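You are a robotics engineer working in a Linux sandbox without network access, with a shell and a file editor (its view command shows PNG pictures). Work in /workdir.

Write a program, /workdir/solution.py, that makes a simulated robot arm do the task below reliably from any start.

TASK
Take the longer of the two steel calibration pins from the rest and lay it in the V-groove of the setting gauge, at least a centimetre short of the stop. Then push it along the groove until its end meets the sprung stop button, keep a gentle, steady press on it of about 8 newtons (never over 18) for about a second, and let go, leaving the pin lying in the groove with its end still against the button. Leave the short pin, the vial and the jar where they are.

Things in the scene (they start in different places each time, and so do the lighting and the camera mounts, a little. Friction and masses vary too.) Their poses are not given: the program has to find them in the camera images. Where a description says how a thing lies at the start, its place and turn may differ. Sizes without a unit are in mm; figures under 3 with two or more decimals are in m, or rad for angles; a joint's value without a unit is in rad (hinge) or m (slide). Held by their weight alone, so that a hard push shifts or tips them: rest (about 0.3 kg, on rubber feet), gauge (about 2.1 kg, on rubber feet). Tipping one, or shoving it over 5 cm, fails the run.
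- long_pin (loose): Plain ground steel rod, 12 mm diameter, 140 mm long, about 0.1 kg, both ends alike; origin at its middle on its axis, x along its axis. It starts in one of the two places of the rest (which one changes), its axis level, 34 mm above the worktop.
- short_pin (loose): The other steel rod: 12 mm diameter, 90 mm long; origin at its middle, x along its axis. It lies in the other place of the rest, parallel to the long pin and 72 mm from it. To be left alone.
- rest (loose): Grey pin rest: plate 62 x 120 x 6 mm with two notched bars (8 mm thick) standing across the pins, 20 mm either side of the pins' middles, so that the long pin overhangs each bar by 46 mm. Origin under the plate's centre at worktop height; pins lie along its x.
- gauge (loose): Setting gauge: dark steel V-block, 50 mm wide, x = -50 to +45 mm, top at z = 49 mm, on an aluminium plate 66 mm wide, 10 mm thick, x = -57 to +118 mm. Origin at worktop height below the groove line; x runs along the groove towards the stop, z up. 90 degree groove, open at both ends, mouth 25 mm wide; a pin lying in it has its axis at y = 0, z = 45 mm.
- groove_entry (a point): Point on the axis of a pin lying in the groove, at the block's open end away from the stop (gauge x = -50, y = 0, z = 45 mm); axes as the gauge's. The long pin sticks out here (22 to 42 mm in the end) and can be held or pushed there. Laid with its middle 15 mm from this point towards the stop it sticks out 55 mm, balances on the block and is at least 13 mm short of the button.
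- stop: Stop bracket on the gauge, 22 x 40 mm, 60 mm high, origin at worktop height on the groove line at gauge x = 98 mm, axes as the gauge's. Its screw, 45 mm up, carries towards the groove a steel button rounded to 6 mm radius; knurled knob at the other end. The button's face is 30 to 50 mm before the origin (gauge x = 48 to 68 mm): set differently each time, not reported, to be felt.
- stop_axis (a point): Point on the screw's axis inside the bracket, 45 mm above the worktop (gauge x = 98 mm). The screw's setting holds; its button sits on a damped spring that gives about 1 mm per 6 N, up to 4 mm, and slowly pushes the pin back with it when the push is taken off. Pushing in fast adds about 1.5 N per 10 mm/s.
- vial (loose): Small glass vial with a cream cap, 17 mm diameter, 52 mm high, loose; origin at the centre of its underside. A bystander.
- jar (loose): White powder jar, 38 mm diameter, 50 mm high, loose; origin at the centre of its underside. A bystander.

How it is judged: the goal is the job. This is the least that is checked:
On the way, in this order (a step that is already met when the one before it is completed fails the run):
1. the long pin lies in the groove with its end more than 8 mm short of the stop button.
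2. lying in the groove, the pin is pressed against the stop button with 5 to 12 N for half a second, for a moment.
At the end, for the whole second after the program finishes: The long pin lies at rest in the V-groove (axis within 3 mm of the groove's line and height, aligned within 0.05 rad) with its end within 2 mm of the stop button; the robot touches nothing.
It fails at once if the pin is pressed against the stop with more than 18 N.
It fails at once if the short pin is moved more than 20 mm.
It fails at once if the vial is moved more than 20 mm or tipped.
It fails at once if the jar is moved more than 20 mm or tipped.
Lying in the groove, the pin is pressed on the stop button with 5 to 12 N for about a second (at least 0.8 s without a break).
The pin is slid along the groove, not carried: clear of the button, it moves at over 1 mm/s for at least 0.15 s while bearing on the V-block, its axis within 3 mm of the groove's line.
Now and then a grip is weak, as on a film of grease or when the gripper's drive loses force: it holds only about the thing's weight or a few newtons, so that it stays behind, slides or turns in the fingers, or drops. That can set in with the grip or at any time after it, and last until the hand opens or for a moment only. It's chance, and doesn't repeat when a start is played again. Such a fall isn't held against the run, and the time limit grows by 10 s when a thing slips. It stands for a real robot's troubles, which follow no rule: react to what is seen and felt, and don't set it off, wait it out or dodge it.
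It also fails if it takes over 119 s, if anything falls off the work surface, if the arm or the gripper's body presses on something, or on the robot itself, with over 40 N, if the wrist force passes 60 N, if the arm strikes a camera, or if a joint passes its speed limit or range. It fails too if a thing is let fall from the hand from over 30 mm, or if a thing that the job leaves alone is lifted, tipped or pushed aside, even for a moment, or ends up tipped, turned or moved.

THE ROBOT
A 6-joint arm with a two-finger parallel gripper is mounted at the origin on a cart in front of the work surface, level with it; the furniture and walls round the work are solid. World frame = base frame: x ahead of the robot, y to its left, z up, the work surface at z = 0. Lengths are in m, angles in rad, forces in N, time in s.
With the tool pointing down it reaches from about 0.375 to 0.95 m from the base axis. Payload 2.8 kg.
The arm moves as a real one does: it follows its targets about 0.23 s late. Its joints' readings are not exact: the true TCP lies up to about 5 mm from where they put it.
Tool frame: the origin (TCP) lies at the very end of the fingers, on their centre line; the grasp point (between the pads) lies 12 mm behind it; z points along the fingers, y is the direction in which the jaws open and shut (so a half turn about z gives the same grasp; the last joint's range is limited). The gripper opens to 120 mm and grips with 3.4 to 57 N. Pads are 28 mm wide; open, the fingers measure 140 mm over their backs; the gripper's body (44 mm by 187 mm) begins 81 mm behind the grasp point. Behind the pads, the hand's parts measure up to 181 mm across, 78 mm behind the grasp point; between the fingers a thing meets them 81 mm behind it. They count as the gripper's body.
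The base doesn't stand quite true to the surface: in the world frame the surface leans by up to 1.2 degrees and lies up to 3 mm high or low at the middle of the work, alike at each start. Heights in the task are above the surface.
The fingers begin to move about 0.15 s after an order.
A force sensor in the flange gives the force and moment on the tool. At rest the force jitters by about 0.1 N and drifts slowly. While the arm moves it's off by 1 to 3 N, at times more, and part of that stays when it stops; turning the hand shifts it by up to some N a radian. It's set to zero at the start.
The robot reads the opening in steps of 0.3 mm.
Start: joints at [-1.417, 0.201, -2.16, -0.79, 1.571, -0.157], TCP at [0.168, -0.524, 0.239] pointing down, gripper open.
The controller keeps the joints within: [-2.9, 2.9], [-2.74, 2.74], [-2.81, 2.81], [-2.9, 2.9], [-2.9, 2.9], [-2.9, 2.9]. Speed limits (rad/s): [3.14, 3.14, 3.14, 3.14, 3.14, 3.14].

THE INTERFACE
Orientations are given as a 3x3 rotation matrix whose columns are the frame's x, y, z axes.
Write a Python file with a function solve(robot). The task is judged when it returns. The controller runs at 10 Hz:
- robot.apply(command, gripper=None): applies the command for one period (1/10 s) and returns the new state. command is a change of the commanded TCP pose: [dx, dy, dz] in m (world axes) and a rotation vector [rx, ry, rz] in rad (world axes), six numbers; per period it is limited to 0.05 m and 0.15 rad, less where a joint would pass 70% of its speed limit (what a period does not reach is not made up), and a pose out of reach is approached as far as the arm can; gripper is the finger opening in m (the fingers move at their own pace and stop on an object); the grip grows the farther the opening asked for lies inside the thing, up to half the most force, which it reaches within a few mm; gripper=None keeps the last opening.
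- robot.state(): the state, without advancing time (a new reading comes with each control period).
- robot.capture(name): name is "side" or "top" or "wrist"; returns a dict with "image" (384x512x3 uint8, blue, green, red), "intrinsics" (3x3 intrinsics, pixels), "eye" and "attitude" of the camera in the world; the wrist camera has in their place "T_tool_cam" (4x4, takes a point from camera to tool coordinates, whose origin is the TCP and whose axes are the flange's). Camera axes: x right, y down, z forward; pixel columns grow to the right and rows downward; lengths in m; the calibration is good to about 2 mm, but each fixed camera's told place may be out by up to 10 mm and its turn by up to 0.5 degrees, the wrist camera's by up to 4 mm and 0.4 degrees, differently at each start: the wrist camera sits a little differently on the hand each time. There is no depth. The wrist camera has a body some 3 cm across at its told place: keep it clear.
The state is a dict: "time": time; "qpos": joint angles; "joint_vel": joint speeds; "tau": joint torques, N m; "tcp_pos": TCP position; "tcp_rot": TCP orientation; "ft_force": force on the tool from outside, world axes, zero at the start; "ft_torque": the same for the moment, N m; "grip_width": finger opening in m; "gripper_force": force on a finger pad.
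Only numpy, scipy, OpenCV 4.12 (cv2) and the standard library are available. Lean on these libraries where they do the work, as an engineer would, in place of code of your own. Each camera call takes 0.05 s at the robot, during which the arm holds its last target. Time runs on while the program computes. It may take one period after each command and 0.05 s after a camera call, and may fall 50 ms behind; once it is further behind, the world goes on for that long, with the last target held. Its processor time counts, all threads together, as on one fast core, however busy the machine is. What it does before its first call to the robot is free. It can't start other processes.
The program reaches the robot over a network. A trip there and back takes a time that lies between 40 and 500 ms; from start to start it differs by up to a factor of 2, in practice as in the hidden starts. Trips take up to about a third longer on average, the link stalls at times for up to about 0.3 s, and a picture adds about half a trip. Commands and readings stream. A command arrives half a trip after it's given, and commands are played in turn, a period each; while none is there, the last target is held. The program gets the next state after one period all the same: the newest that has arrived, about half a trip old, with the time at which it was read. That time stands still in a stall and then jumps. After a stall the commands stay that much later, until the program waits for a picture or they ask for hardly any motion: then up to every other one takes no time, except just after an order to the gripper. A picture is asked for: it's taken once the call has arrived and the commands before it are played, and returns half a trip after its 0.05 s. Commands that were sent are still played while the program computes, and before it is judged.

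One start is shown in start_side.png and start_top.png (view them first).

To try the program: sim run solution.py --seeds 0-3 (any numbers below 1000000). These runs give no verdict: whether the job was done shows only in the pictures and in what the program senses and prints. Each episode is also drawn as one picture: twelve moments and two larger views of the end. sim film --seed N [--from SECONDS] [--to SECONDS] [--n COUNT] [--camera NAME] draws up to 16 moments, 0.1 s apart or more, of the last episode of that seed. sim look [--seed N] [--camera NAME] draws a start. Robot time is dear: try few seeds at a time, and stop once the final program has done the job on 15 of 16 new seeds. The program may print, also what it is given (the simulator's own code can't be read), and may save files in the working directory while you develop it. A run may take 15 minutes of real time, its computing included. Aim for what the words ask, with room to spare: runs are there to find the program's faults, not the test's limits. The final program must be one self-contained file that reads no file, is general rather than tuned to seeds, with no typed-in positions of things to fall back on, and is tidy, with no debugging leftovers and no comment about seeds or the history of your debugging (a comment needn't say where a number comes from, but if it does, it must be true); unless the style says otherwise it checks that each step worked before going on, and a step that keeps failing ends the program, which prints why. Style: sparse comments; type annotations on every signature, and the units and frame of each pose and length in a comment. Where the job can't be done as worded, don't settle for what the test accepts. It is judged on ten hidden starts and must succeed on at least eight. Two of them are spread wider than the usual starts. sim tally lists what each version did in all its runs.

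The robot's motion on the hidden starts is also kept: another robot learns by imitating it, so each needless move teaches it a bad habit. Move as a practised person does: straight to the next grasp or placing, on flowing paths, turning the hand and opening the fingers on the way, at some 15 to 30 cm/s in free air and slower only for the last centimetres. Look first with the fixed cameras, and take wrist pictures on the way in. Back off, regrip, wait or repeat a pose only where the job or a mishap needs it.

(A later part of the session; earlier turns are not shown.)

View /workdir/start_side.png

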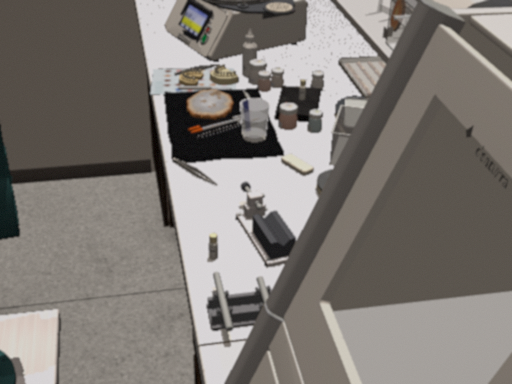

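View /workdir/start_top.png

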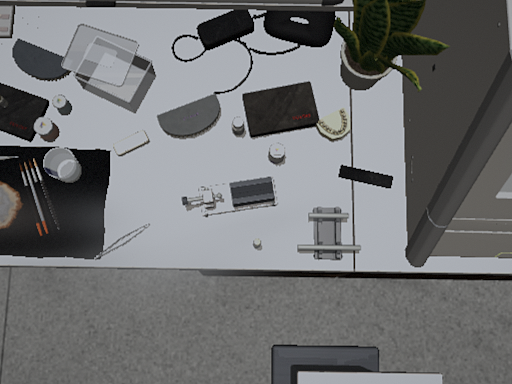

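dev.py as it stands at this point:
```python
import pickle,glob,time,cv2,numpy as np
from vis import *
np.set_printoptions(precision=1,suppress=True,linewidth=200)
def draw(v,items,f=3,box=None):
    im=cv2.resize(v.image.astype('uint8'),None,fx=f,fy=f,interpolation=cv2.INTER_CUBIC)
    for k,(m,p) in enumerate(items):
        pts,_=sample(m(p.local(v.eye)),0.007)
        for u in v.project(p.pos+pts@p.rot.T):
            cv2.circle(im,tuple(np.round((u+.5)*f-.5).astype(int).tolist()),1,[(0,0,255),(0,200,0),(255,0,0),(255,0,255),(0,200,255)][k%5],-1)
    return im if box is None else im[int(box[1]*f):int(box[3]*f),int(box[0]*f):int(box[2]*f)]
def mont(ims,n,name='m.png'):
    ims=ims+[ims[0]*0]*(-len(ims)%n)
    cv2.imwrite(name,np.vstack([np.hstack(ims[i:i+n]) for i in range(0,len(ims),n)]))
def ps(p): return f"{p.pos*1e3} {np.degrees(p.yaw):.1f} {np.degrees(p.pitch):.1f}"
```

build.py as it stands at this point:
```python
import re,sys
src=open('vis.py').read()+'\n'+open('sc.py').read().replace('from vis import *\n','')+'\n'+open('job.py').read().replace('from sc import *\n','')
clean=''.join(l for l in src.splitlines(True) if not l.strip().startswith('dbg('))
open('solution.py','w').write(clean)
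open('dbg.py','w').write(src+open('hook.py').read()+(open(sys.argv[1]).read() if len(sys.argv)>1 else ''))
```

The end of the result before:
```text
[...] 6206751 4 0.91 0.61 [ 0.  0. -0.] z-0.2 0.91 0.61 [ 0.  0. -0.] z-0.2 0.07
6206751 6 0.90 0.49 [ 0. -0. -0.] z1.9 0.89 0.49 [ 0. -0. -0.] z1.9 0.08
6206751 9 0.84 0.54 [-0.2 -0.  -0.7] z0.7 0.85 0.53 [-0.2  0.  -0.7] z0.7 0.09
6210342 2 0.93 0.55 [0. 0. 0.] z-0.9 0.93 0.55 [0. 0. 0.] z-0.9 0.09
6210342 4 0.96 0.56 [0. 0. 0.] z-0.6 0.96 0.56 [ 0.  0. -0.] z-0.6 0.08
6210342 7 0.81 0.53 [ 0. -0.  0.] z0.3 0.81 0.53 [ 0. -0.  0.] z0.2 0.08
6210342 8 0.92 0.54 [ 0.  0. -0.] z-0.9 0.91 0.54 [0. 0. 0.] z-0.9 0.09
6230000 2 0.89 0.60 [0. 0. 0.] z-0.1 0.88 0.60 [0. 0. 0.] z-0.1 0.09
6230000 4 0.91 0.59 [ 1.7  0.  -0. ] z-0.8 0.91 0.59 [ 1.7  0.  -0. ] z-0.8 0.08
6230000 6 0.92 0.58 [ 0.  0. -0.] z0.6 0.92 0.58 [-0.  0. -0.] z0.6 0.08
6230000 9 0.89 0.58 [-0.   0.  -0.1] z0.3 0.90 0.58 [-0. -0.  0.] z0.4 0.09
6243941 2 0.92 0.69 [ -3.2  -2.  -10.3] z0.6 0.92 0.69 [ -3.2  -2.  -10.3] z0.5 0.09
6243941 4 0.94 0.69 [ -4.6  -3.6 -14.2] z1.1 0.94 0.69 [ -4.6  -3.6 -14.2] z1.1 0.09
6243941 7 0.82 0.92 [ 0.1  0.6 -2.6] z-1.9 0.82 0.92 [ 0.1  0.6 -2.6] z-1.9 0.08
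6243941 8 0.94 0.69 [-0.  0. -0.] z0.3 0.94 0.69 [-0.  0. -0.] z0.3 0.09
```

```bash
cd /workdir; cat > diff.py <<'E'
import pickle,sys,cv2,numpy as np,glob
from dev import mont
ims=[]
fs=sorted(glob.glob('d/run_*'),key=lambda f:__import__('os').path.getmtime(f))[-int(sys.argv[1]):]
for f in fs:
    shots=pickle.load(open(f,'rb'))[3];a,b=shots[0][1]['image'],shots[-1][1]['image']
    d=np.clip(128+3*(b.astype(int)-a),0,255).astype('uint8')
    im=cv2.resize(np.hstack([b[105:285,130:370],d[105:285,130:370]]),None,fx=2,fy=2,interpolation=cv2.INTER_CUBIC);cv2.putText(im,f[6:13],(3,20),0,.7,(0,0,255),2);ims.append(im)
mont(ims,2,'m2.png')
E
python build.py; sim run dbg.py --seeds 11-14 | grep -v drawn; python diff.py 4
```

View /workdir/m2.png

```text
seed 11: ran (30.54 s, 1.07 s of it while the program computed)
  peaks (forces smoothed over 0.04 s; joint_speed as a share of its limit): {'wrist_N': 9.66, 'joint_speed': 0.31}
  printed:
    [0.0/0] scene <[470.3 310.8   0. ] 75.6 0.0> <[567.8 142.5   0. ] 91.0 0.0> -1 0.05016
    [5.6/44] fingers 0.8358 [-2.1  1.5  0.6]
    [5.6/44] pin 0.9085 <[549.  138.   31.7] 90.6 0.0> -1 [17.2 -2.3 -2.5]
    [5.6/44] grip 0.023 0.012
    [9.2/71] held 0.9462 <[-0.   0.1 11.1] 0.1 0.3> 0.5939 28.49
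    [11.8/89] gauge 0.938 <[486.2 310.   -0.9] 73.3 0.0> [ 1.1  1.6 -0.9] 0.5498
    [11.8/89] held 0.8095 <[-0.  -0.4  9.1] -0.7 -7.9> 0.555 28.49
    [11.8/89] tail 1 11.14 [ 0.   0.1 11.1]
    [16.2/125] laid Push(depth=0.004, overlap=-0.005, aside=np.float64(0.01100000000000002), over_top=True) 0.8684 [-0.1 -0.6 -0.1] 0.05147 0.00034
    [20.6/161] touch 1.764 1.398 1.481 2.076
    [23.1/187] pressed 7.854 8.275 3.386 26
    [24.9/205] gauge 0.918 <[487.4 310.9   1.5] 73.3 0.0> [ 1.3 -0.9  2.4] 0.5791
    [24.9/205] final 0.9042 felt 0.05212 ball 0.05132 guess 0.05016 [ 0.  -0.3 -0. ]
    Done: the pin lies in the groove against the button.
    d/run_6460363.pkl
seed 12: ran (30.48 s, 1.09 s of it while the program computed)
  peaks (forces smoothed over 0.04 s; joint_speed as a share of its limit): {'wrist_N': 8.76, 'joint_speed': 0.35}
  printed:
    [0.0/0] scene <[428.9 315.3   0. ] 80.1 0.0> <[537.6 136.    0. ] 114.8 0.0> -1 0.05493
    [5.8/46] fingers 0.8913 [ 2.3 -0.1 -2.2]
    [5.8/46] pin 0.8581 <[513.2 109.8  31.8] 114.0 0.0> -1 [ 7.2 -9.1 -1.5]
    [5.8/46] grip 0.023 0.012
    [9.7/75] held 0.8286 <[ 0.  -0.1 11. ] 0.0 1.3> 0.5161 28.5
    [12.4/94] gauge 0.9264 <[432.2 307.4   0.7] 78.4 0.0> [0.6 4.  0.7] 0.6897
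    [12.4/94] held 0.9789 <[ 0.  -0.2 10.2] -0.3 -1.8> 0.6494 28.5
    [12.4/94] tail 1 11 [ 0.   0.1 10.6]
    [17.0/130] laid Push(depth=0.004, overlap=-0.005, aside=np.float64(0.006000000000000016), over_top=True) 0.7245 [-0.1 -0.9 -0.1] 0.04863 0.00034
    [21.4/166] touch 0.7095 2.009 2.247 2
    [22.9/181] pressed 6.814 6.809 1.927 15
    [24.7/199] gauge 0.9147 <[433.  308.4   2.2] 78.5 0.0> [ 1.1 -0.6  1.6] 0.7093
    [24.7/199] final 0.8473 felt 0.05562 ball 0.05522 guess 0.05493 [-0.9 -0.  -0. ]
    Done: the pin lies in the groove against the button.
    d/run_6457980.pkl
seed 13: ran (29.68 s, 1.04 s of it while the program computed)
  peaks (forces smoothed over 0.04 s; joint_speed as a share of its limit): {'wrist_N': 10.5, 'joint_speed': 0.28}
  printed:
    [0.0/0] scene <[539.7 371.    0. ] 80.9 0.0> <[539.7 204.3   0. ] 93.2 0.0> -1 0.05067
    [5.6/45] fingers 0.8824 [ 1.1  2.3 -1.9]
    [5.6/45] pin 0.9172 <[500.5 195.6  32.9] 92.3 0.0> -1 [-3.3 -6.4 -0.9]
    [5.6/45] grip 0.023 0.012
    [9.4/73] held 0.8674 <[-0.   0.  12.5] 0.0 0.5> 0.4855 28.5
    [11.9/90] gauge 0.9048 <[534.  365.1   0.2] 81.3 0.0> [0.1 2.5 0.2] 0.5454
    [11.9/90] held 0.9755 <[-0.  -0.  11.8] -0.3 -2.8> 0.6098 28.5
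    [11.9/90] tail 1 12 [ 0.   0.1 12.6]
    [15.7/119] laid Push(depth=0.002, overlap=-0.004, aside=0.0, over_top=False) 0.8567 [ 0.  -0.1 -0. ] 0.05279 0.00034
    [19.4/148] touch -0.5644 1.146 1.648 2.079
    [22.1/175] pressed 8.122 8.54 0.968 27
    [23.9/193] gauge 0.9141 <[534.7 366.2   2.2] 81.2 0.0> [ 1.3 -0.5  2. ] 0.4912
    [23.9/193] final 0.7947 felt 0.05017 ball 0.04937 guess 0.05067 [ 0.2  0.  -0. ]
    Done: the pin lies in the groove against the button.
    d/run_6459485.pkl
seed 14: ran (29.15 s, 1.07 s of it while the program computed)
  peaks (forces smoothed over 0.04 s; joint_speed as a share of its limit): {'wrist_N': 8.96, 'joint_speed': 0.29}
  printed:
    [0.0/0] scene <[500.9 365.8   0. ] 102.8 0.0> <[546.6 221.8   0. ] 111.5 0.0> -1 0.06073
    [5.7/46] fingers 0.9412 [-0.6  1.1 -0.5]
    [5.7/46] pin 0.8669 <[519.6 197.5  32.4] 110.4 0.0> -1 [  6.9 -12.5  -1.1]
    [5.7/46] grip 0.023 0.012
    [9.3/73] held 0.8505 <[-0.   0.  11.9] -0.1 -0.4> 0.4168 28.5
    [11.7/90] gauge 0.8879 <[506.5 353.9   0.9] 101.9 0.0> [0.8 1.  0.9] 0.4379
    [11.7/90] held 0.9859 <[-0.  -0.1 11.3] -0.2 -1.9> 0.6103 28.5
    [11.7/90] tail 1 11.91 [ 0.  -0.  11.6]
    [15.4/119] laid Push(depth=0.002, overlap=-0.004, aside=0.0, over_top=False) 0.7171 [-0.1 -0.5 -0.1] 0.04284 0.00034
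    [19.3/151] touch 0.6875 1.529 1.668 2.075
    [21.9/177] pressed 7.914 8.297 2.327 26
    [23.7/195] gauge 0.8492 <[506.6 354.4   2.2] 101.7 0.0> [ 0.5 -0.1  1.4] 0.4291
    [23.7/195] final 0.8327 felt 0.06162 ball 0.06082 guess 0.06073 [-0.8 -0.1 -0. ]
    Done: the pin lies in the groove against the button.
    d/run_6459286.pkl
4 run
```

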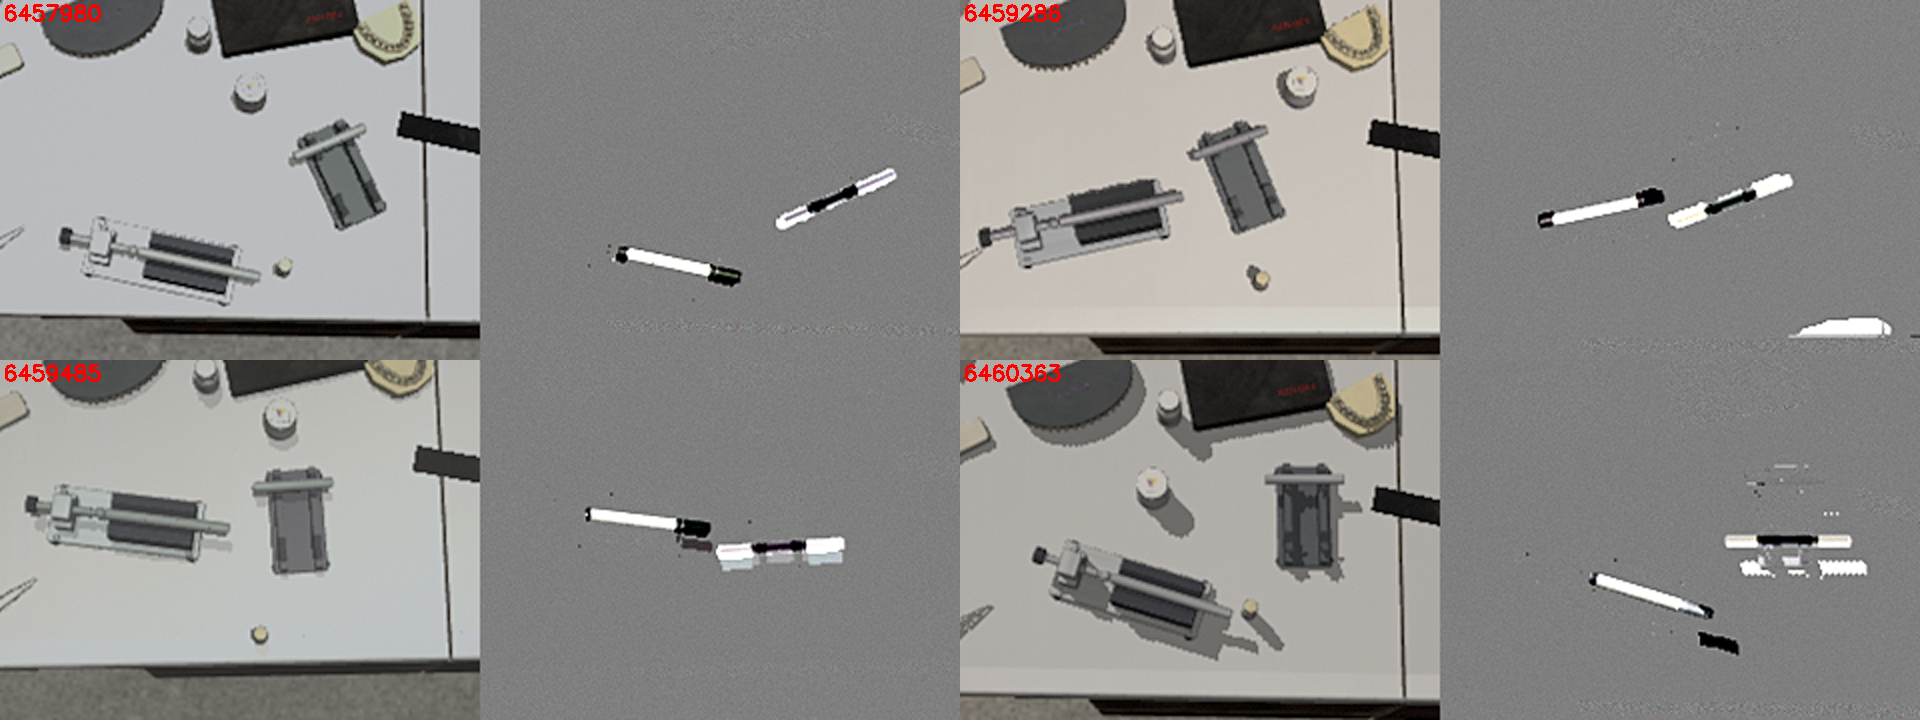

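```bash
cd /workdir; cat > pf.py <<'E'
import pickle,sys,numpy as np,glob,os
for f in sorted(glob.glob('d/run_*'),key=os.path.getmtime)[-int(sys.argv[1]):]:
    LOG,PICS,RAW,shots=pickle.load(open(f,'rb'))
    P=[r for r in RAW if r.startswith('p ')]
    if not P: continue
    T=np.array([l[2]['time'] for l in LOG]);t0=float(P[0].split()[1]);k=np.searchsorted(T,t0-.01)
    d=LOG[k][2]['tcp_rot'][:,0];F=np.array([-l[2]['ft_force']@d for l in LOG]);F-=np.median(F[k-9:k-3])
    G=[int(l[2]['gripper_force']) for l in LOG];a=[i for i,g in enumerate(G) if g>1][0];e=[i for i,l in enumerate(LOG) if l[1]==.018][0]
    print(f[6:13],'mingrip',min(G[a+1:e]),' '.join(f'{x:.1f}' for x in F[k-2:k+48]))
E
python pf.py 4; sim run dbg.py --seeds 15-22 | grep -v drawn > o.txt; grep -v 'fingers\|peaks\|printed' o.txt; grep peaks o.txt | cut -d: -f2-; python pf.py 8; python diff.py 8
```

View /workdir/m2.png

```text
6457980 mingrip 28 1.7 2.1 3.4 4.5 5.3 5.9 5.9 6.4 6.4 6.7 6.6 6.5 6.8 6.9 6.8 6.9 6.6 6.9 7.2 7.5 7.7 7.9 8.0 8.1 7.8 8.1 6.2 3.7 0.3 -0.1 1.4 0.8 0.3 0.8 0.9
6459286 mingrip 28 1.3 1.4 1.9 2.5 2.9 3.7 4.8 4.9 5.1 5.1 5.2 5.2 5.5 5.3 5.6 5.6 5.4 5.6 5.9 6.0 6.1 6.4 6.8 6.8 6.8 7.1 7.4 7.5 7.6 7.4 7.6 7.4 7.6 7.7 7.3 7.5 6.9 4.6 2.8 0.8 -1.3 -0.9 0.9 -1.0 0.2 -0.8
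6459485 mingrip 28 1.2 1.2 1.9 2.3 3.2 3.9 5.0 4.9 5.4 5.5 5.7 5.7 5.8 5.8 6.0 6.1 6.0 6.3 6.2 6.1 6.1 6.7 6.6 6.6 6.6 7.6 7.5 7.7 7.7 7.8 8.3 8.6 8.3 8.5 8.5 8.7 8.4 8.3 8.1 8.1 1.8 0.2 -0.9 -0.5 -0.6 -0.5 0.2
6460363 mingrip 28 0.5 1.4 1.7 2.2 3.0 3.3 4.3 4.7 4.7 4.9 5.4 5.5 5.8 5.6 5.6 5.5 5.6 5.5 5.7 5.8 6.1 6.2 6.6 6.4 6.6 7.1 7.4 7.7 7.9 7.8 8.0 8.2 8.0 8.1 8.2 8.1 8.4 4.9 2.6 -0.4 -1.7 -0.7 0.4 1.2 1.4 -0.2
seed 15: ran (26.99 s, 1.08 s of it while the program computed)
    [0.0/0] scene <[557.9 350.4   0. ] 73.4 0.0> <[448.8 213.4   0. ] 115.0 0.0> -1 0.05936
    [5.6/46] pin 0.7994 <[421.  193.2  33.7] 114.6 0.0> -1 [ 4.8 -5.2 -0.4]
    [5.6/46] grip 0.023 0.012
    [8.9/72] held 0.8097 <[ 0.  -0.  10.4] -0.1 -4.3> 0.4991 28.5
    [11.2/90] gauge 0.8962 <[562.1 343.9  -0.3] 73.8 0.0> [-1.4  0.1 -0.3] 0.5718
    [11.2/90] held 0.9379 <[-0.  -0.2 10.5] -0.3 -3.9> 0.5897 28.5
    [11.2/90] tail 1 10.39 [ 0.  -0.  10.5]
    [14.8/120] laid Push(depth=0.002, overlap=-0.004, aside=0.0, over_top=False) 0.75 [ 0.1  0.2 -0. ] 0.04408 0.00034
    [18.2/149] touch 0.5563 2.019 2.001 2.019
    [20.2/169] pressed 7.706 8.254 2.03 20
    [22.0/187] gauge 0.9102 <[561.9 344.1   0.8] 73.8 0.0> [0.1 0.3 1.1] 0.5434
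    [22.0/187] final 0.6947 felt 0.05999 ball 0.05959 guess 0.05936 [-0.7  0.  -0. ]
    Done: the pin lies in the groove against the button.
    d/run_6512770.pkl
seed 16: ran (28.37 s, 1.15 s of it while the program computed)
    [0.0/0] scene <[592.7 268.1   0. ] 84.5 0.0> <[436. 139.   0.] 90.2 0.0> -1 0.06063
    [5.5/44] pin 0.8291 <[409.6 144.9  33.5] 88.6 0.0> -1 [ 9.5  4.1 -0.7]
    [5.5/44] grip 0.023 0.012
    [9.1/71] held 0.7794 <[ 0.  0. 12.] -0.0 0.7> 0.5334 28.5
    [11.8/91] gauge 0.8758 <[602.3 274.5  -1.5] 84.3 0.0> [ 2.2  0.1 -1.5] 0.4622
    [11.8/91] held 0.9545 <[-0.  -0.2 10.7] -0.4 -4.1> 0.6151 28.5
    [11.8/91] tail 1 11.96 [ 0.   0.1 11.8]
    [15.2/117] laid Push(depth=0.008, overlap=0.022872821930782654, aside=0.0, over_top=False) 0.5962 [-0.4  0.3 -0.1] 0.04327 0.01122
    [18.3/142] touch -0.5846 2.001 1.523 2.134
    [21.2/171] pressed 7.649 7.707 0.7045 29
    [23.0/189] gauge 0.8818 <[602.4 275.5   0.7] 84.3 0.0> [1.  0.  2.2] 0.4673
    [23.0/189] final 0.7993 felt 0.05994 ball 0.05994 guess 0.06063 [ 0.3  0.1 -0. ]
    Done: the pin lies in the groove against the button.
    d/run_6513455.pkl
seed 17: ran (26.57 s, 1.09 s of it while the program computed)
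    [0.0/0] scene <[491.9 264.4   0. ] 87.1 0.0> <[463.1 119.5   0. ] 101.6 0.0> -1 0.05545
    [5.5/45] pin 0.7917 <[443.1 105.9  32.2] 101.0 0.0> -1 [15.7 -9.2 -1.6]
    [5.5/45] grip 0.023 0.0045
    [8.9/71] held 0.9032 <[ 0.  -0.1  4.6] -0.1 0.7> 0.5265 28.5
    [11.1/88] gauge 0.925 <[507.3 261.   -1.1] 84.8 0.0> [ 5.7  0.6 -1.1] 0.5896
    [11.1/88] held 0.9187 <[ 0.  -0.2  3.4] -0.3 -2.2> 0.5779 28.5
    [11.1/88] tail 1 4.5 [ 0.  -0.   4.1]
    [14.6/117] laid Push(depth=0.002, overlap=-0.004, aside=0.0, over_top=False) 0.7671 [ 0.6  0.8 -0. ] 0.04743 0.00034
    [16.9/134] touch -2.58 1.171 1.306 1.462
    [19.7/162] pressed 7.846 8.581 -0.9734 28
    [21.5/180] gauge 0.9264 <[507.6 261.5   0.4] 84.8 0.0> [ 0.6 -0.2  1.5] 0.5238
    [21.5/180] final 0.6897 felt 0.05305 ball 0.05265 guess 0.05545 [-0.4 -0.1 -0. ]
    Done: the pin lies in the groove against the button.
    d/run_6509555.pkl
seed 18: ran (30.72 s, 1.07 s of it while the program computed)
    [0.0/0] scene <[568.4 297.4   0. ] 75.0 0.0> <[501.9 124.6  -0. ] 94.3 0.0> 1 0.06646
    [5.7/45] pin 0.8474 <[541.7 113.1  31.2] 93.7 0.0> 1 [  3.7 -11.3  -2.4]
    [5.7/45] grip 0.023 0.012
    [9.6/74] held 0.8156 <[ 0.  -0.2 12.4] 0.3 0.7> 0.4922 28.45
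    [12.2/92] gauge 0.9 <[571.  289.2  -0.9] 75.0 0.0> [ 2.7  1.8 -0.9] 0.5607
    [12.2/92] held 0.8445 <[ 0.  -0.5  7.2] 0.0 -0.8> 0.5847 28.45
    [12.2/92] tail 1 12 [ 0.   0.  12.3]
    [16.0/121] laid Push(depth=0.004, overlap=-0.004, aside=0.0, over_top=False) 0.7032 [ 0.2 -0.1 -0.1] 0.03983 0.00034
    [20.7/160] touch 1.54 1.356 1.752 2.075
    [23.2/185] pressed 7.851 8.156 3.08 25
    [25.0/203] gauge 0.8798 <[571.6 289.9   0.7] 75.0 0.0> [ 0.9 -0.4  1.6] 0.5819
    [25.0/203] final 0.6391 felt 0.06812 ball 0.06692 guess 0.06646 [ 0.5 -0.1 -0. ]
    Done: the pin lies in the groove against the button.
    d/run_6515425.pkl
seed 19: ran (29.82 s, 1.07 s of it while the program computed)
    [0.0/0] scene <[570.8 330.9   0. ] 74.4 0.0> <[491.1 193.6   0. ] 111.5 0.0> 1 0.05369
    [5.8/46] pin 0.7581 <[522.3 195.6  33.1] 110.5 0.0> 1 [ -1.7 -12.7  -0.8]
    [5.8/46] grip 0.023 0.0045
    [9.6/74] held 0.7447 <[-0. -0.  4.] -0.2 -3.5> 0.4938 28.5
    [12.0/91] gauge 0.8831 <[569.1 318.2  -0.7] 74.1 0.0> [ 0.1  0.  -0.7] 0.6049
    [12.0/91] held 0.9627 <[-0.  -0.1  2.9] -0.7 -9.8> 0.5977 28.5
    [12.0/91] tail 1 3.996 [0.  0.1 4.1]
    [15.9/121] laid Push(depth=0.002, overlap=-0.004, aside=0.0, over_top=False) 0.7209 [ 0.3 -0.1 -0. ] 0.04954 0.00034
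    [20.0/154] touch 0.6141 1.703 1.582 2.076
    [22.4/178] pressed 7.889 8.202 2.147 24
    [24.2/196] gauge 0.9008 <[569.5 319.1   0.5] 74.1 0.0> [ 1.  -0.1  1.2] 0.6117
    [24.2/196] final 0.874 felt 0.0544 ball 0.054 guess 0.05369 [-0.1 -0.1 -0. ]
    Done: the pin lies in the groove against the button.
    d/run_6542244.pkl
seed 20: ran (28.03 s, 1.03 s of it while the program computed)
    [0.0/0] scene <[566.8 275.1   0. ] 91.0 0.0> <[462.2  45.9   0. ] 94.8 0.0> 1 0.05833
    [5.4/44] pin 0.8917 <[504.   55.3  31.8] 94.0 0.0> 1 [ 5.8  7.2 -1.8]
    [5.4/44] grip 0.023 0.012
    [8.9/71] held 0.961 <[-0.  -0.1 10.3] 0.1 0.2> 0.5481 28.5
    [11.6/91] gauge 0.8758 <[572.8 283.3  -1.4] 90.4 0.0> [ 1.  -0.2 -1.4] 0.5907
    [11.6/91] held 0.9859 <[ 0.  -0.2 10.5] 0.2 0.2> 0.533 28.5
    [11.6/91] tail 1 10.33 [ 0.  -0.  10.5]
    [15.2/120] laid Push(depth=0.004, overlap=-0.004, aside=0.0, over_top=False) 0.9967 [0.5 0.1 0. ] 0.04464 0.00034
    [18.2/144] touch -1.538 1.82 1.775 2.079
    [20.9/171] pressed 7.567 8.018 -0.02628 27
    [22.7/189] gauge 0.8643 <[572.9 283.5  -0. ] 90.4 0.0> [ 0.2 -0.   1.3] 0.4276
    [22.7/189] final 0.6822 felt 0.05693 ball 0.05573 guess 0.05833 [-0.5 -0.1 -0. ]
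    Done: the pin lies in the groove against the button.
    d/run_6542563.pkl
seed 21: ran (30.35 s, 1.08 s of it while the program computed)
    [0.0/0] scene <[481.2 302.2   0. ] 77.7 0.0> <[518.   97.2   0. ] 96.4 0.0> -1 0.06142
    [5.5/44] pin 0.8258 <[478.2  79.3  31.9] 96.2 0.0> -1 [ -4.3 -12.   -1.8]
    [5.5/44] grip 0.023 0.012
    [9.5/73] held 0.8272 <[ 0.  -0.2  6.7] 0.3 3.0> 0.428 28.5
    [12.1/92] gauge 0.8913 <[475.4 292.2  -0.1] 75.5 0.0> [ 1.6  1.9 -0.1] 0.597
    [12.1/92] held 0.9239 <[ 0.  -0.4  6.2] -0.0 -0.9> 0.5652 28.5
    [12.1/92] tail 1 6.719 [ 0.   0.1 11.2]
    [16.6/128] laid Push(depth=0.004, overlap=-0.005, aside=np.float64(-0.0009999999999999905), over_top=True) 0.7406 [ 0.4 -0.1 -0. ] 0.04168 0.00034
    [20.4/158] touch -0.3916 2.077 1.633 2.064
    [22.9/183] pressed 8.016 8.284 1.101 25
    [24.7/201] gauge 0.9031 <[476.3 292.7   1.4] 75.5 0.0> [ 0.7 -0.7  1.5] 0.5649
    [24.7/201] final 0.8263 felt 0.06106 ball 0.06106 guess 0.06142 [-1.  0. -0.]
    Done: the pin lies in the groove against the button.
    d/run_6545117.pkl
seed 22: ran (27.94 s, 1.06 s of it while the program computed)
    [0.0/0] scene <[529.6 319.2   0. ] 96.6 0.0> <[513.1 168.7   0. ] 90.3 0.0> -1 0.05739
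    [5.4/44] pin 0.8484 <[484.7 170.   32.5] 89.7 0.0> -1 [ 7.5  2.4 -1.4]
    [5.4/44] grip 0.023 0.012
    [9.0/71] held 0.7256 <[-0.   0.   6.5] 0.3 -1.0> 0.4952 28.5
    [11.3/88] gauge 0.9025 <[535.7 322.3  -0.1] 95.0 0.0> [ 0.8  1.3 -0.1] 0.6598
    [11.3/88] held 0.8712 <[-0.  -0.4  6. ] 0.0 -7.0> 0.5678 28.5
    [11.3/88] tail 0.1429 6.531 [ 0.  -0.   8.9]
    [14.9/117] laid Push(depth=0.002, overlap=-0.004, aside=0.0, over_top=False) 0.7176 [-0.1  0.1 -0. ] 0.04625 0.00034
    [18.5/147] touch 0.2994 2.078 2.116 2.021
    [20.9/171] pressed 7.728 8.293 1.864 24
    [22.7/189] gauge 0.968 <[535.8 322.8   0.8] 94.9 0.0> [ 0.6 -0.1  0.8] 0.6112
    [22.7/189] final 0.7577 felt 0.05785 ball 0.05705 guess 0.05739 [ 0.3  0.  -0. ]
    Done: the pin lies in the groove against the button.
    d/run_6546558.pkl
8 run
 {'wrist_N': 10.43, 'joint_speed': 0.38}
 {'wrist_N': 16.63, 'joint_speed': 0.35}
 {'wrist_N': 9.41, 'joint_speed': 0.33}
 {'wrist_N': 11.06, 'joint_speed': 0.32}
 {'wrist_N': 10.14, 'joint_speed': 0.35}
 {'wrist_N': 9.22, 'joint_speed': 0.37}
 {'wrist_N': 10.15, 'joint_speed': 0.35}
 {'wrist_N': 9.01, 'joint_speed': 0.29}
6509555 mingrip 28 0.8 1.2 1.4 1.6 1.8 2.6 3.1 3.7 4.3 4.5 4.7 4.8 4.7 5.1 5.3 5.3 5.1 5.3 5.4 5.6 5.7 6.0 6.0 6.1 6.9 6.8 6.7 7.1 7.1 7.2 7.2 7.4 7.5 7.3 7.4 7.6 7.5 6.0 3.6 2.0 -0.6 -0.2 -1.3 0.3 1.8 -0.4 -0.8 -0.6
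6512770 mingrip 28 0.5 1.8 2.3 3.4 4.2 5.0 5.6 5.7 5.8 6.2 6.0 5.8 6.1 6.1 6.0 6.5 6.4 6.8 6.9 7.1 7.0 7.3 7.3 7.5 7.5 7.7 7.7 7.5 7.8 7.0 2.8 -0.1 -0.6 -0.2 -1.9 -0.3 0.2 -1.1 -0.7 -0.9
6513455 mingrip 28 1.1 2.0 2.5 2.7 3.4 3.8 4.6 4.8 4.7 4.8 5.0 4.7 4.8 4.8 4.9 4.8 4.9 5.1 5.4 5.3 5.7 5.9 6.3 6.7 6.9 7.0 7.3 7.5 7.7 7.6 7.8 7.7 7.6 7.7 7.9 7.8 -0.1 -3.0 -1.8 -1.7 -1.6 -1.8 -1.0 -0.5 -1.6 -0.9 -2.2 -1.4 -1.3
6515425 mingrip 28 0.8 1.3 1.8 2.3 3.3 4.1 4.8 4.9 5.5 6.0 5.9 5.8 6.1 6.0 6.1 6.0 6.0 5.9 5.7 6.3 6.5 6.8 6.9 7.0 7.5 7.5 8.0 8.2 8.4 8.4 8.5 8.5 8.4 8.5 8.3 8.4 8.0 3.8 1.1 -0.3 0.4 -0.6 -0.4 -1.4 -1.0
6542244 mingrip 15 0.9 1.7 2.1 2.8 3.3 4.3 4.7 5.0 5.3 5.7 5.6 5.7 5.4 5.9 5.9 5.6 5.9 6.1 6.4 6.5 6.7 6.9 7.6 7.4 7.5 8.2 8.1 8.3 8.5 8.5 8.6 8.6 8.5 8.6 8.8 7.2 3.6 0.9 -1.0 -0.2 -0.7 -0.2 -0.6 -0.9
6542563 mingrip 28 1.1 1.8 2.3 2.7 3.4 4.2 4.8 5.2 5.0 5.2 5.1 5.3 5.3 5.2 5.3 5.4 5.3 5.6 5.8 6.1 6.4 6.4 6.5 6.6 6.9 7.1 7.1 7.1 7.5 7.7 7.6 7.4 7.5 7.6 7.6 7.6 7.5 5.3 4.2 2.9 -1.1 -0.4 -0.9 0.3 -0.4 -1.2 -1.0
6545117 mingrip 28 1.1 2.1 2.6 3.2 4.0 4.7 5.4 5.3 5.3 5.7 5.6 6.0 6.1 5.8 5.7 6.0 6.4 5.9 6.3 6.7 6.6 7.0 7.5 7.4 7.8 7.8 7.9 8.2 8.4 8.0 8.2 8.3 8.5 8.4 8.3 8.2 6.3 2.4 -0.9 -0.9 -0.5 -0.4 -0.3 -0.0 -0.0
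6546558 mingrip 28 0.8 2.0 2.6 3.4 4.2 5.0 5.1 5.5 5.3 5.3 5.2 5.6 5.6 5.5 5.7 5.5 6.0 6.4 6.6 6.6 6.9 6.9 7.0 7.2 7.1 7.3 7.3 7.7 7.5 7.3 7.4 7.7 7.5 7.5 5.6 3.8 1.8 -0.8 -0.6 -1.4 -0.8 -0.6 -0.6 -0.6
```

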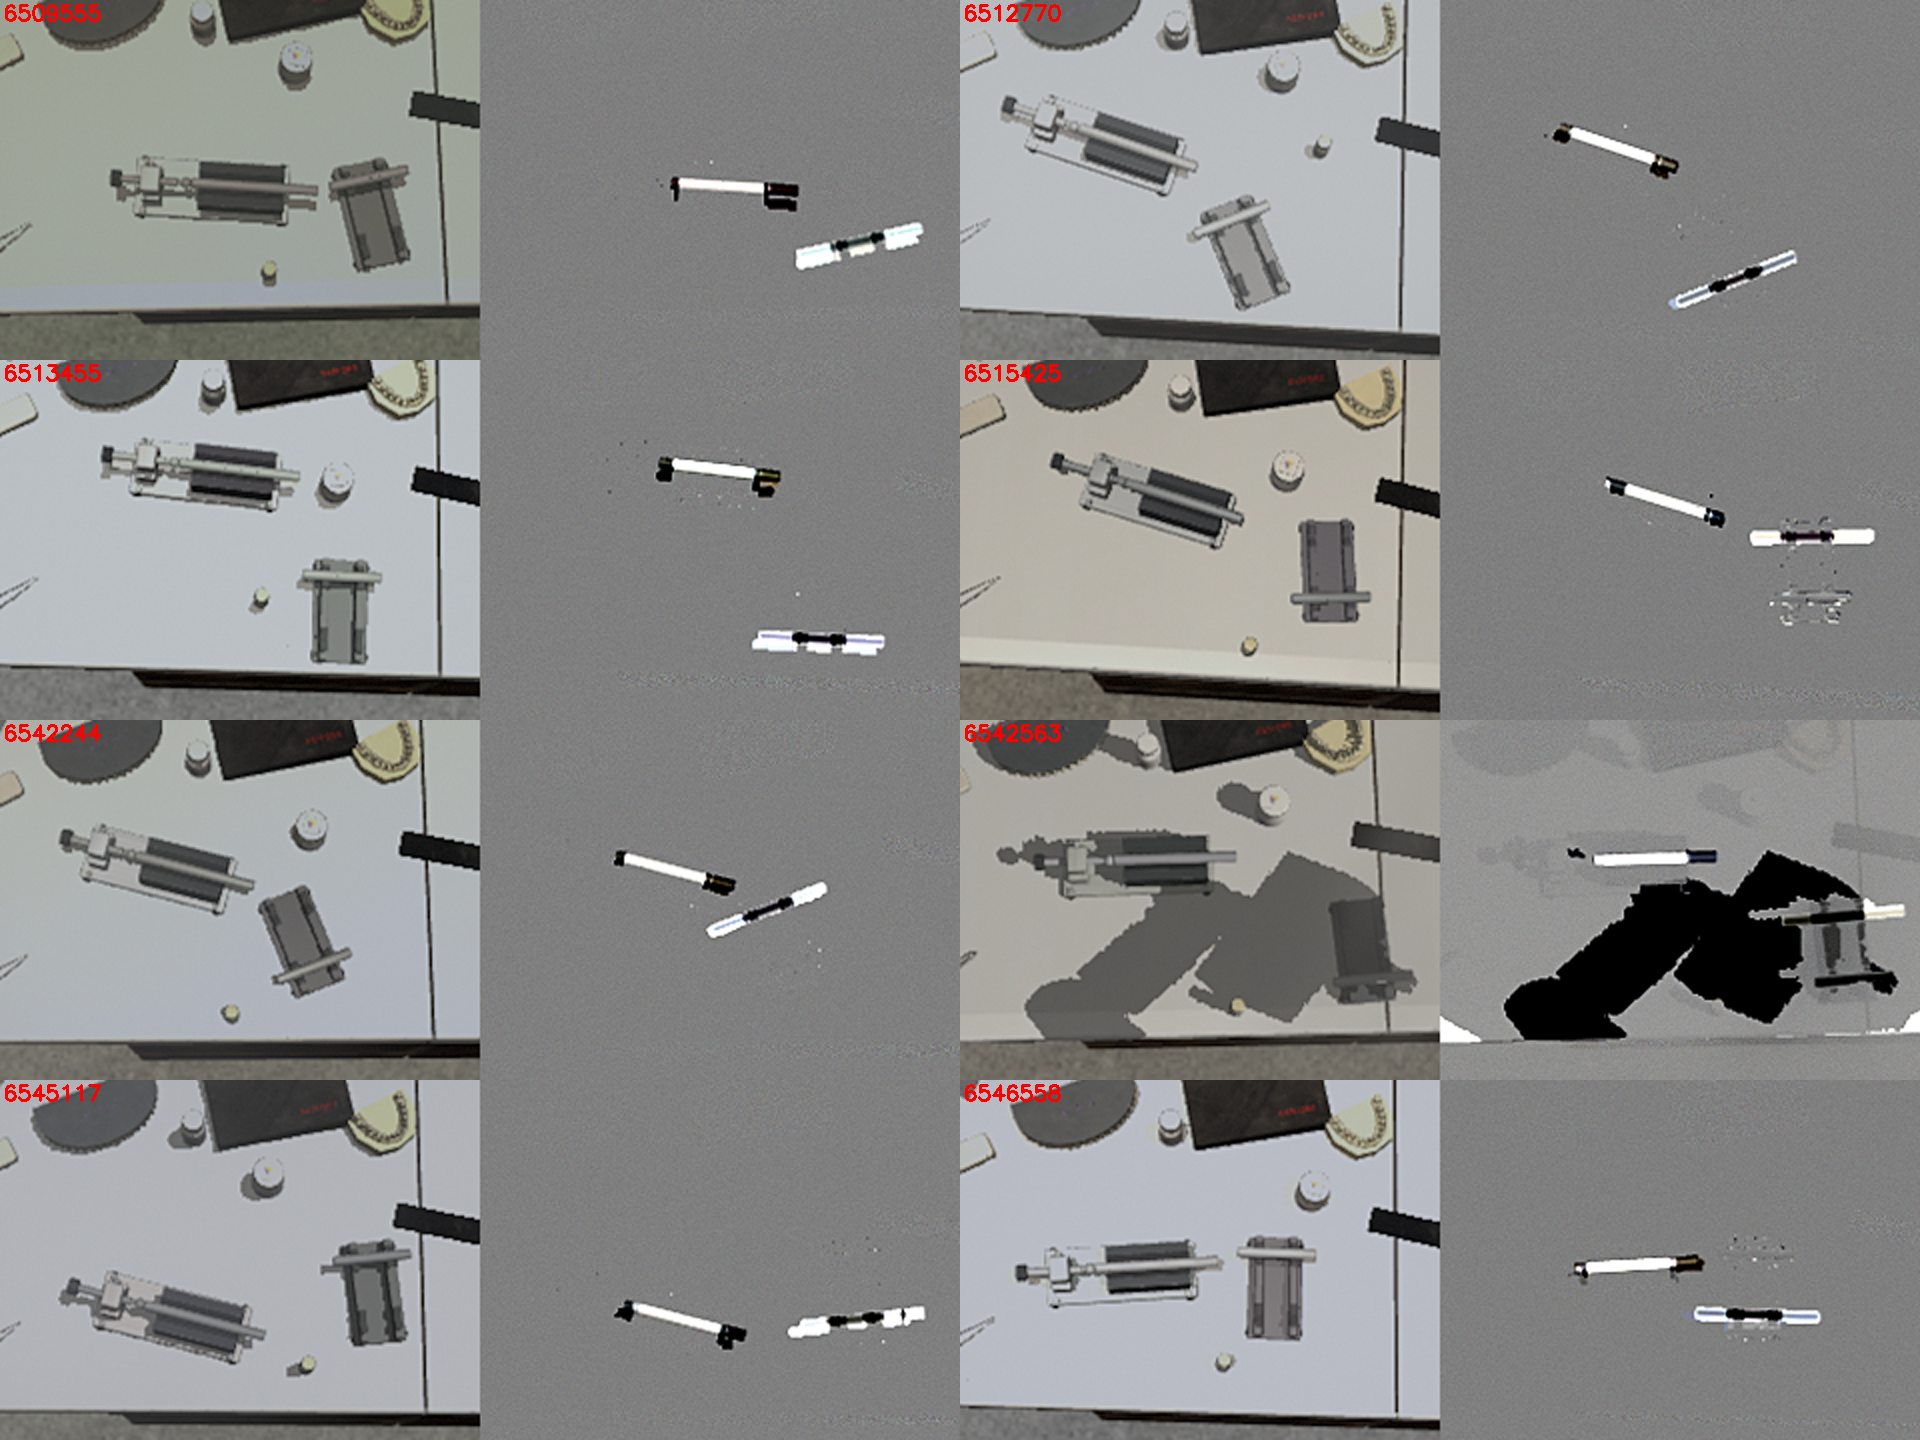

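```bash
cd /workdir; python - <<'E'
import pickle,glob,os,numpy as np
for f in sorted(glob.glob('d/run_*'),key=os.path.getmtime)[-12:]:
    LOG,PICS,RAW,shots=pickle.load(open(f,'rb'))
    P=np.array([[float(x) for x in r.split()[1:]] for r in RAW if r.startswith('p ')])
    a=[i for i,l in enumerate(LOG) if l[2]['gripper_force']>1][0];R=LOG[a][2]['tcp_rot']
    dT=LOG[a+2][2]['ft_torque']-np.mean([LOG[a-k][2]['ft_torque'] for k in (1,2,3)],0)
    print(f[6:13],'lead',round(P[8,4]-P[8,1],2),P[8,2],round(P[-1,4]-P[-1,1],2),P[-1,2],'total',round(P[-1,4]-(P[0,1]-P[0,2]/5.5),2),'lat',round((R.T@dT)[0]/.19,1))
E
python - <<'E'
s=open('/workdir/job.py').read()
s=s.replace('0.0135, 0.0115','0.0145, 0.0125').replace('expected - 0.002','expected - 0.0025')
s=s.replace('''        return support, Grip(grip.from_tail, min(seen.pos[2], grip.depth), max(-seen.pitch, 0.0))
''','''        return support, Grip(grip.from_tail, grip.depth, max(-seen.pitch, 0.0))

    def seen_depth(self, view: View, grip: Grip) -> float:
        """The grip's depth (m) as the pin's near end shows it; the sides look too narrow against dark things."""
        tail = shifted(lambda eye: pin_ends(eye)[:4], np.array([LONG / 2 - grip.from_tail, 0, 0]))
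        support, seen = fit([view.seen_from(self.arm.tcp)], tail, Pose(grip.depth * UP, 0.0, -grip.droop),
                            [0, 0.0005, 0.005, 0, 0], (7, 3))
        dbg('tail',support,grip.depth*1e3,seen.pos*1e3)
        return min(seen.pos[2], grip.depth + 0.0005) if support > 0.5 else grip.depth - 0.001
''').replace('''        """How the pin sits between the fingers, with the share of its outline that was found."""''','''        """The share of the held pin's outline that was found, and the grip with the droop seen."""''')
s=s.replace('''        if support > 0.4 and seen.droop < MAX_DROOP and seen.depth > 0.002 and not self.grip_is_weak():
            return seen
''','''        if support > 0.4 and seen.droop < MAX_DROOP and not self.grip_is_weak():
            return Grip(seen.from_tail, self.seen_depth(view, seen), seen.droop)
''')
a=s.index('        # Against the dark block');b=s.index('        arm.move(above_seat(0.001)')
s=s[:a]+'        grip.depth = self.seen_depth(view, grip)\n'+s[b:]
open('/workdir/job.py','w').write(s)
E
cat > inj.py <<'E'

DEV_ATTEMPTS=3
_apply=Rec.apply
def apply(s,c,g=None):
    if not hasattr(s,'ph'): s.ph=0;s.n=0;s.shot0=0
    if s.ph==0 and LOG and LOG[-1][2]['gripper_force']>1: s.ph=1;s.shot0=len(s.shots)
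    if s.ph==1:
        k=len(s.shots)-s.shot0
        if k>=SHOT:
            s.n+=1
            if s.n>STEP: s.ph=2;print('INJECT',len(LOG))
    if s.ph==2:
        if g is not None and g>.015: s.ph=3
        else: g=WIDTH
    return _apply(s,c,g)
Rec.apply=apply
E
cat > runinj.sh <<'E'
(cat inj.py; echo "SHOT,STEP,WIDTH=$1") > inj_$2.py; python build.py inj_$2.py; sim run dbg.py --seeds $2 | grep -v 'drawn\|printed\| fingers 0\| scene'; rm inj_$2.py
E
```

```text
6457980 lead 1.34 6.6 2.04 6.8 total 3.23 lat 0.6
6459286 lead 1.61 5.6 2.5 7.9 total 4.13 lat 1.0
6459485 lead 1.45 5.9 2.66 8.1 total 4.14 lat 1.1
6460363 lead 1.52 5.5 2.56 7.9 total 4.17 lat 2.3
6509555 lead 1.59 5.1 2.43 7.8 total 4.02 lat 0.6
6512770 lead 1.49 6.5 2.06 7.7 total 3.53 lat -0.5
6513455 lead 1.79 4.9 2.68 7.6 total 4.02 lat 0.3
6515425 lead 1.45 6.1 2.31 7.9 total 3.82 lat 1.9
6542244 lead 1.47 6.0 2.44 7.9 total 3.98 lat 0.7
6542563 lead 1.64 5.5 2.58 7.6 total 4.1 lat 1.2
6545117 lead 1.49 5.8 2.3 8.0 total 3.84 lat 1.1
6546558 lead 1.67 5.8 2.28 7.7 total 3.84 lat 1.2
```

```bash
cd /workdir; sed -i 's/5500.0, 7500.0/5500.0, 3800.0/; s/0.00012 if stuck else 0.0, 0.0003)/0.00012 if stuck else 0.0, 0.0004)/' job.py
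sed -i 's/        else: g=WIDTH/        else:\n            s.m=getattr(s,"m",0)+1;g=WIDTH if s.m<=DUR else 0.0/' inj.py; sed -i 's/SHOT,STEP,WIDTH=/SHOT,STEP,WIDTH,DUR=/' runinj.sh
bash runinj.sh 0,0,0.0119,999 23; bash runinj.sh 1,3,0.0119,999 24; bash runinj.sh 1,6,0.014,3 25; python diff.py 3
```

```text
seed 23: ran (44.84 s, 4.25 s of it while the program computed)
  peaks (forces smoothed over 0.04 s; joint_speed as a share of its limit): {'wrist_N': 9.89, 'joint_speed': 0.3}
    [5.8/47] pin 0.8885 <[625.9 178.5  31.6] 109.4 0.0> 1 [ 5.7  5.6 -2.8]
    [5.8/47] grip 0.023 0.012
    INJECT 67
    [9.4/74] held 0.9003 <[-0.  -0.   8.9] 0.1 -26.8> 0.5522 1.512
    Mishap: the pin turned in a weak grip and was set down.
    [16.0/127] loose 1.624 <[624.9 178.6  33. ] 109.5 0.1> 0.9102 <[693.2 190.8  26.9] 100.8 -2.1> 0.85 <[691.9 198.   26.2] 100.8 -2.6> 0.8424 <[691.9 198.   26.7] 100.9 -1.9>
    [16.0/127] gauge 0.956 <[503.7 312.2  -0.5] 76.1 0.0> [-0.3  1.8 -0.5] 0.9602
    [21.4/143] found 0.8162 <[625.3 178.8  33.5] 109.5 0.3>
    [21.4/143] grip 0.023 0.012
    [24.9/170] held 0.9258 <[-0.  -0.1  8.9] -0.1 0.1> 0.5489 28.5
    [24.9/170] tail 1 12 [ 0.  -0.   8.9]
    [27.4/189] gauge 0.8902 <[502.6 311.7  -0.6] 76.1 0.0> [-1.   2.7 -0.6] 0.6067
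    [27.4/189] held 0.8924 <[-0.  -0.1  7.6] -0.5 -3.1> 0.5569 28.5
    [27.4/189] tail 0.8571 8.91 [ 0.  -0.2  8.6]
    [31.8/225] laid Push(depth=0.004, overlap=-0.005, aside=np.float64(-0.007999999999999997), over_top=True) 0.7237 [ 0.6 -0.1 -0. ] 0.04164 0.00034
    [36.1/261] touch 1.757 2.195 1.782 2.053
    [37.6/276] pressed 8.296 8.362 3.313 15
    [39.4/294] gauge 0.907 <[503.6 312.4   1.1] 76.2 0.0> [ 0.9 -0.8  1.7] 0.5743
    [39.4/294] final 0.7839 felt 0.06209 ball 0.06129 guess 0.06029 [ 0.2 -0.3 -0. ]
    Done: the pin lies in the groove against the button.
    d/run_6685270.pkl
1 run
seed 24: ran (44.06 s, 4.37 s of it while the program computed)
  peaks (forces smoothed over 0.04 s; joint_speed as a share of its limit): {'wrist_N': 9.24, 'joint_speed': 0.3}
    [5.5/45] pin 0.7336 <[627.2 124.3  31. ] 86.5 0.0> 1 [ 10.8 -15.5  -2. ]
    [5.5/45] grip 0.023 0.012
    [9.2/73] held 0.8382 <[ 0.   0.2 10.3] 0.0 1.5> 0.5447 28.5
    [9.2/73] tail 0.5556 12 [ 0.   0.  11.9]
    INJECT 76
    [10.8/84] held 0.9966 <[0.  0.2 9.9] -0.0 -48.1> 0.6081 1.282
    Mishap: the pin turned in a weak grip and was set down.
    [17.7/140] loose 1.77 <[495.1 218.2   6.2] 89.1 -0.7> 1.769 <[495.1 218.1   6.2] 89.1 -0.7> 1.769 <[495.1 218.2   6.2] 89.1 -0.8> 1.768 <[495.1 218.1   6.2] 89.1 -0.7>
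    [17.7/140] gauge 0.9771 <[435.4 289.2  -0. ] 90.0 0.0> [ 2.2 -1.2 -0. ] 0.9073
    [22.8/154] found 0.8371 <[494.6 217.2   6.1] 89.0 0.7>
    [22.8/154] grip 0.023 0.0045
    [26.4/183] held 0.9818 <[0.  0.1 4. ] 0.0 0.6> 0.6396 28.49
    [26.4/183] tail 0.7778 4.5 [0.  0.1 3.7]
    [28.4/197] gauge 0.9245 <[435.6 288.9   0.4] 89.9 0.0> [-0.4 -0.1  0.4] 0.5704
    [28.4/197] held 0.9357 <[-0.  -0.1  2.3] -0.2 -5.1> 0.7002 28.49
    [28.4/197] tail 1 3.693 [0.  0.1 3.6]
    [31.9/225] laid Push(depth=0.004, overlap=-0.004, aside=0.0, over_top=False) 0.7207 [-0.1 -0.2 -0. ] 0.04495 0.00034
    [35.5/256] touch 0.2625 2.135 1.689 2.08
    [37.0/271] pressed 8.359 8.536 1.849 15
    [38.8/289] gauge 0.918 <[436.2 289.8   1.7] 89.9 0.0> [ 0.9 -0.6  1.3] 0.6058
    [38.8/289] final 0.6523 felt 0.05996 ball 0.05956 guess 0.05963 [-0.1  0.  -0. ]
    Done: the pin lies in the groove against the button.
    d/run_6728814.pkl
1 run
seed 25: ran (23.26 s, 4.12 s of it while the program computed)
  peaks (forces smoothed over 0.04 s; joint_speed as a share of its limit): {'wrist_N': 2.39, 'joint_speed': 0.27}
    [5.3/43] pin 0.9459 <[486.8 216.5  33. ] 70.1 0.0> -1 [12.3  0.4 -1.1]
    [5.3/43] grip 0.023 0.012
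    [8.7/69] held 0.9715 <[-0.   0.2 13. ] 0.0 -0.1> 0.6087 28.5
    [8.7/69] tail 1 12 [ 0.   0.  13.1]
    INJECT 75
    [10.7/84] gauge 0.9835 <[444.  342.1   1.1] 85.2 0.0> [ 1.7 -0.5  1.1] 0.6336
    Mishap: the pin slipped out of the fingers.
    [15.0/115] loose 1.072 <[466.  361.3  42.9] 83.3 -9.4> 1.049 <[429.9 211.3   8.3] 91.9 1.4> 1.035 <[471.1 346.2   4.1] 85.0 2.8> 1.029 <[466.4 359.1  39.3] 84.5 -3.3>
    [15.0/115] gauge 0.9867 <[443.4 342.4   1.1] 85.2 0.0> [ 0.3  0.6 -0. ] 0.698
    Stopped: the pin lies where it cannot be gripped without knocking something.
    d/run_6755915.pkl
1 run
```

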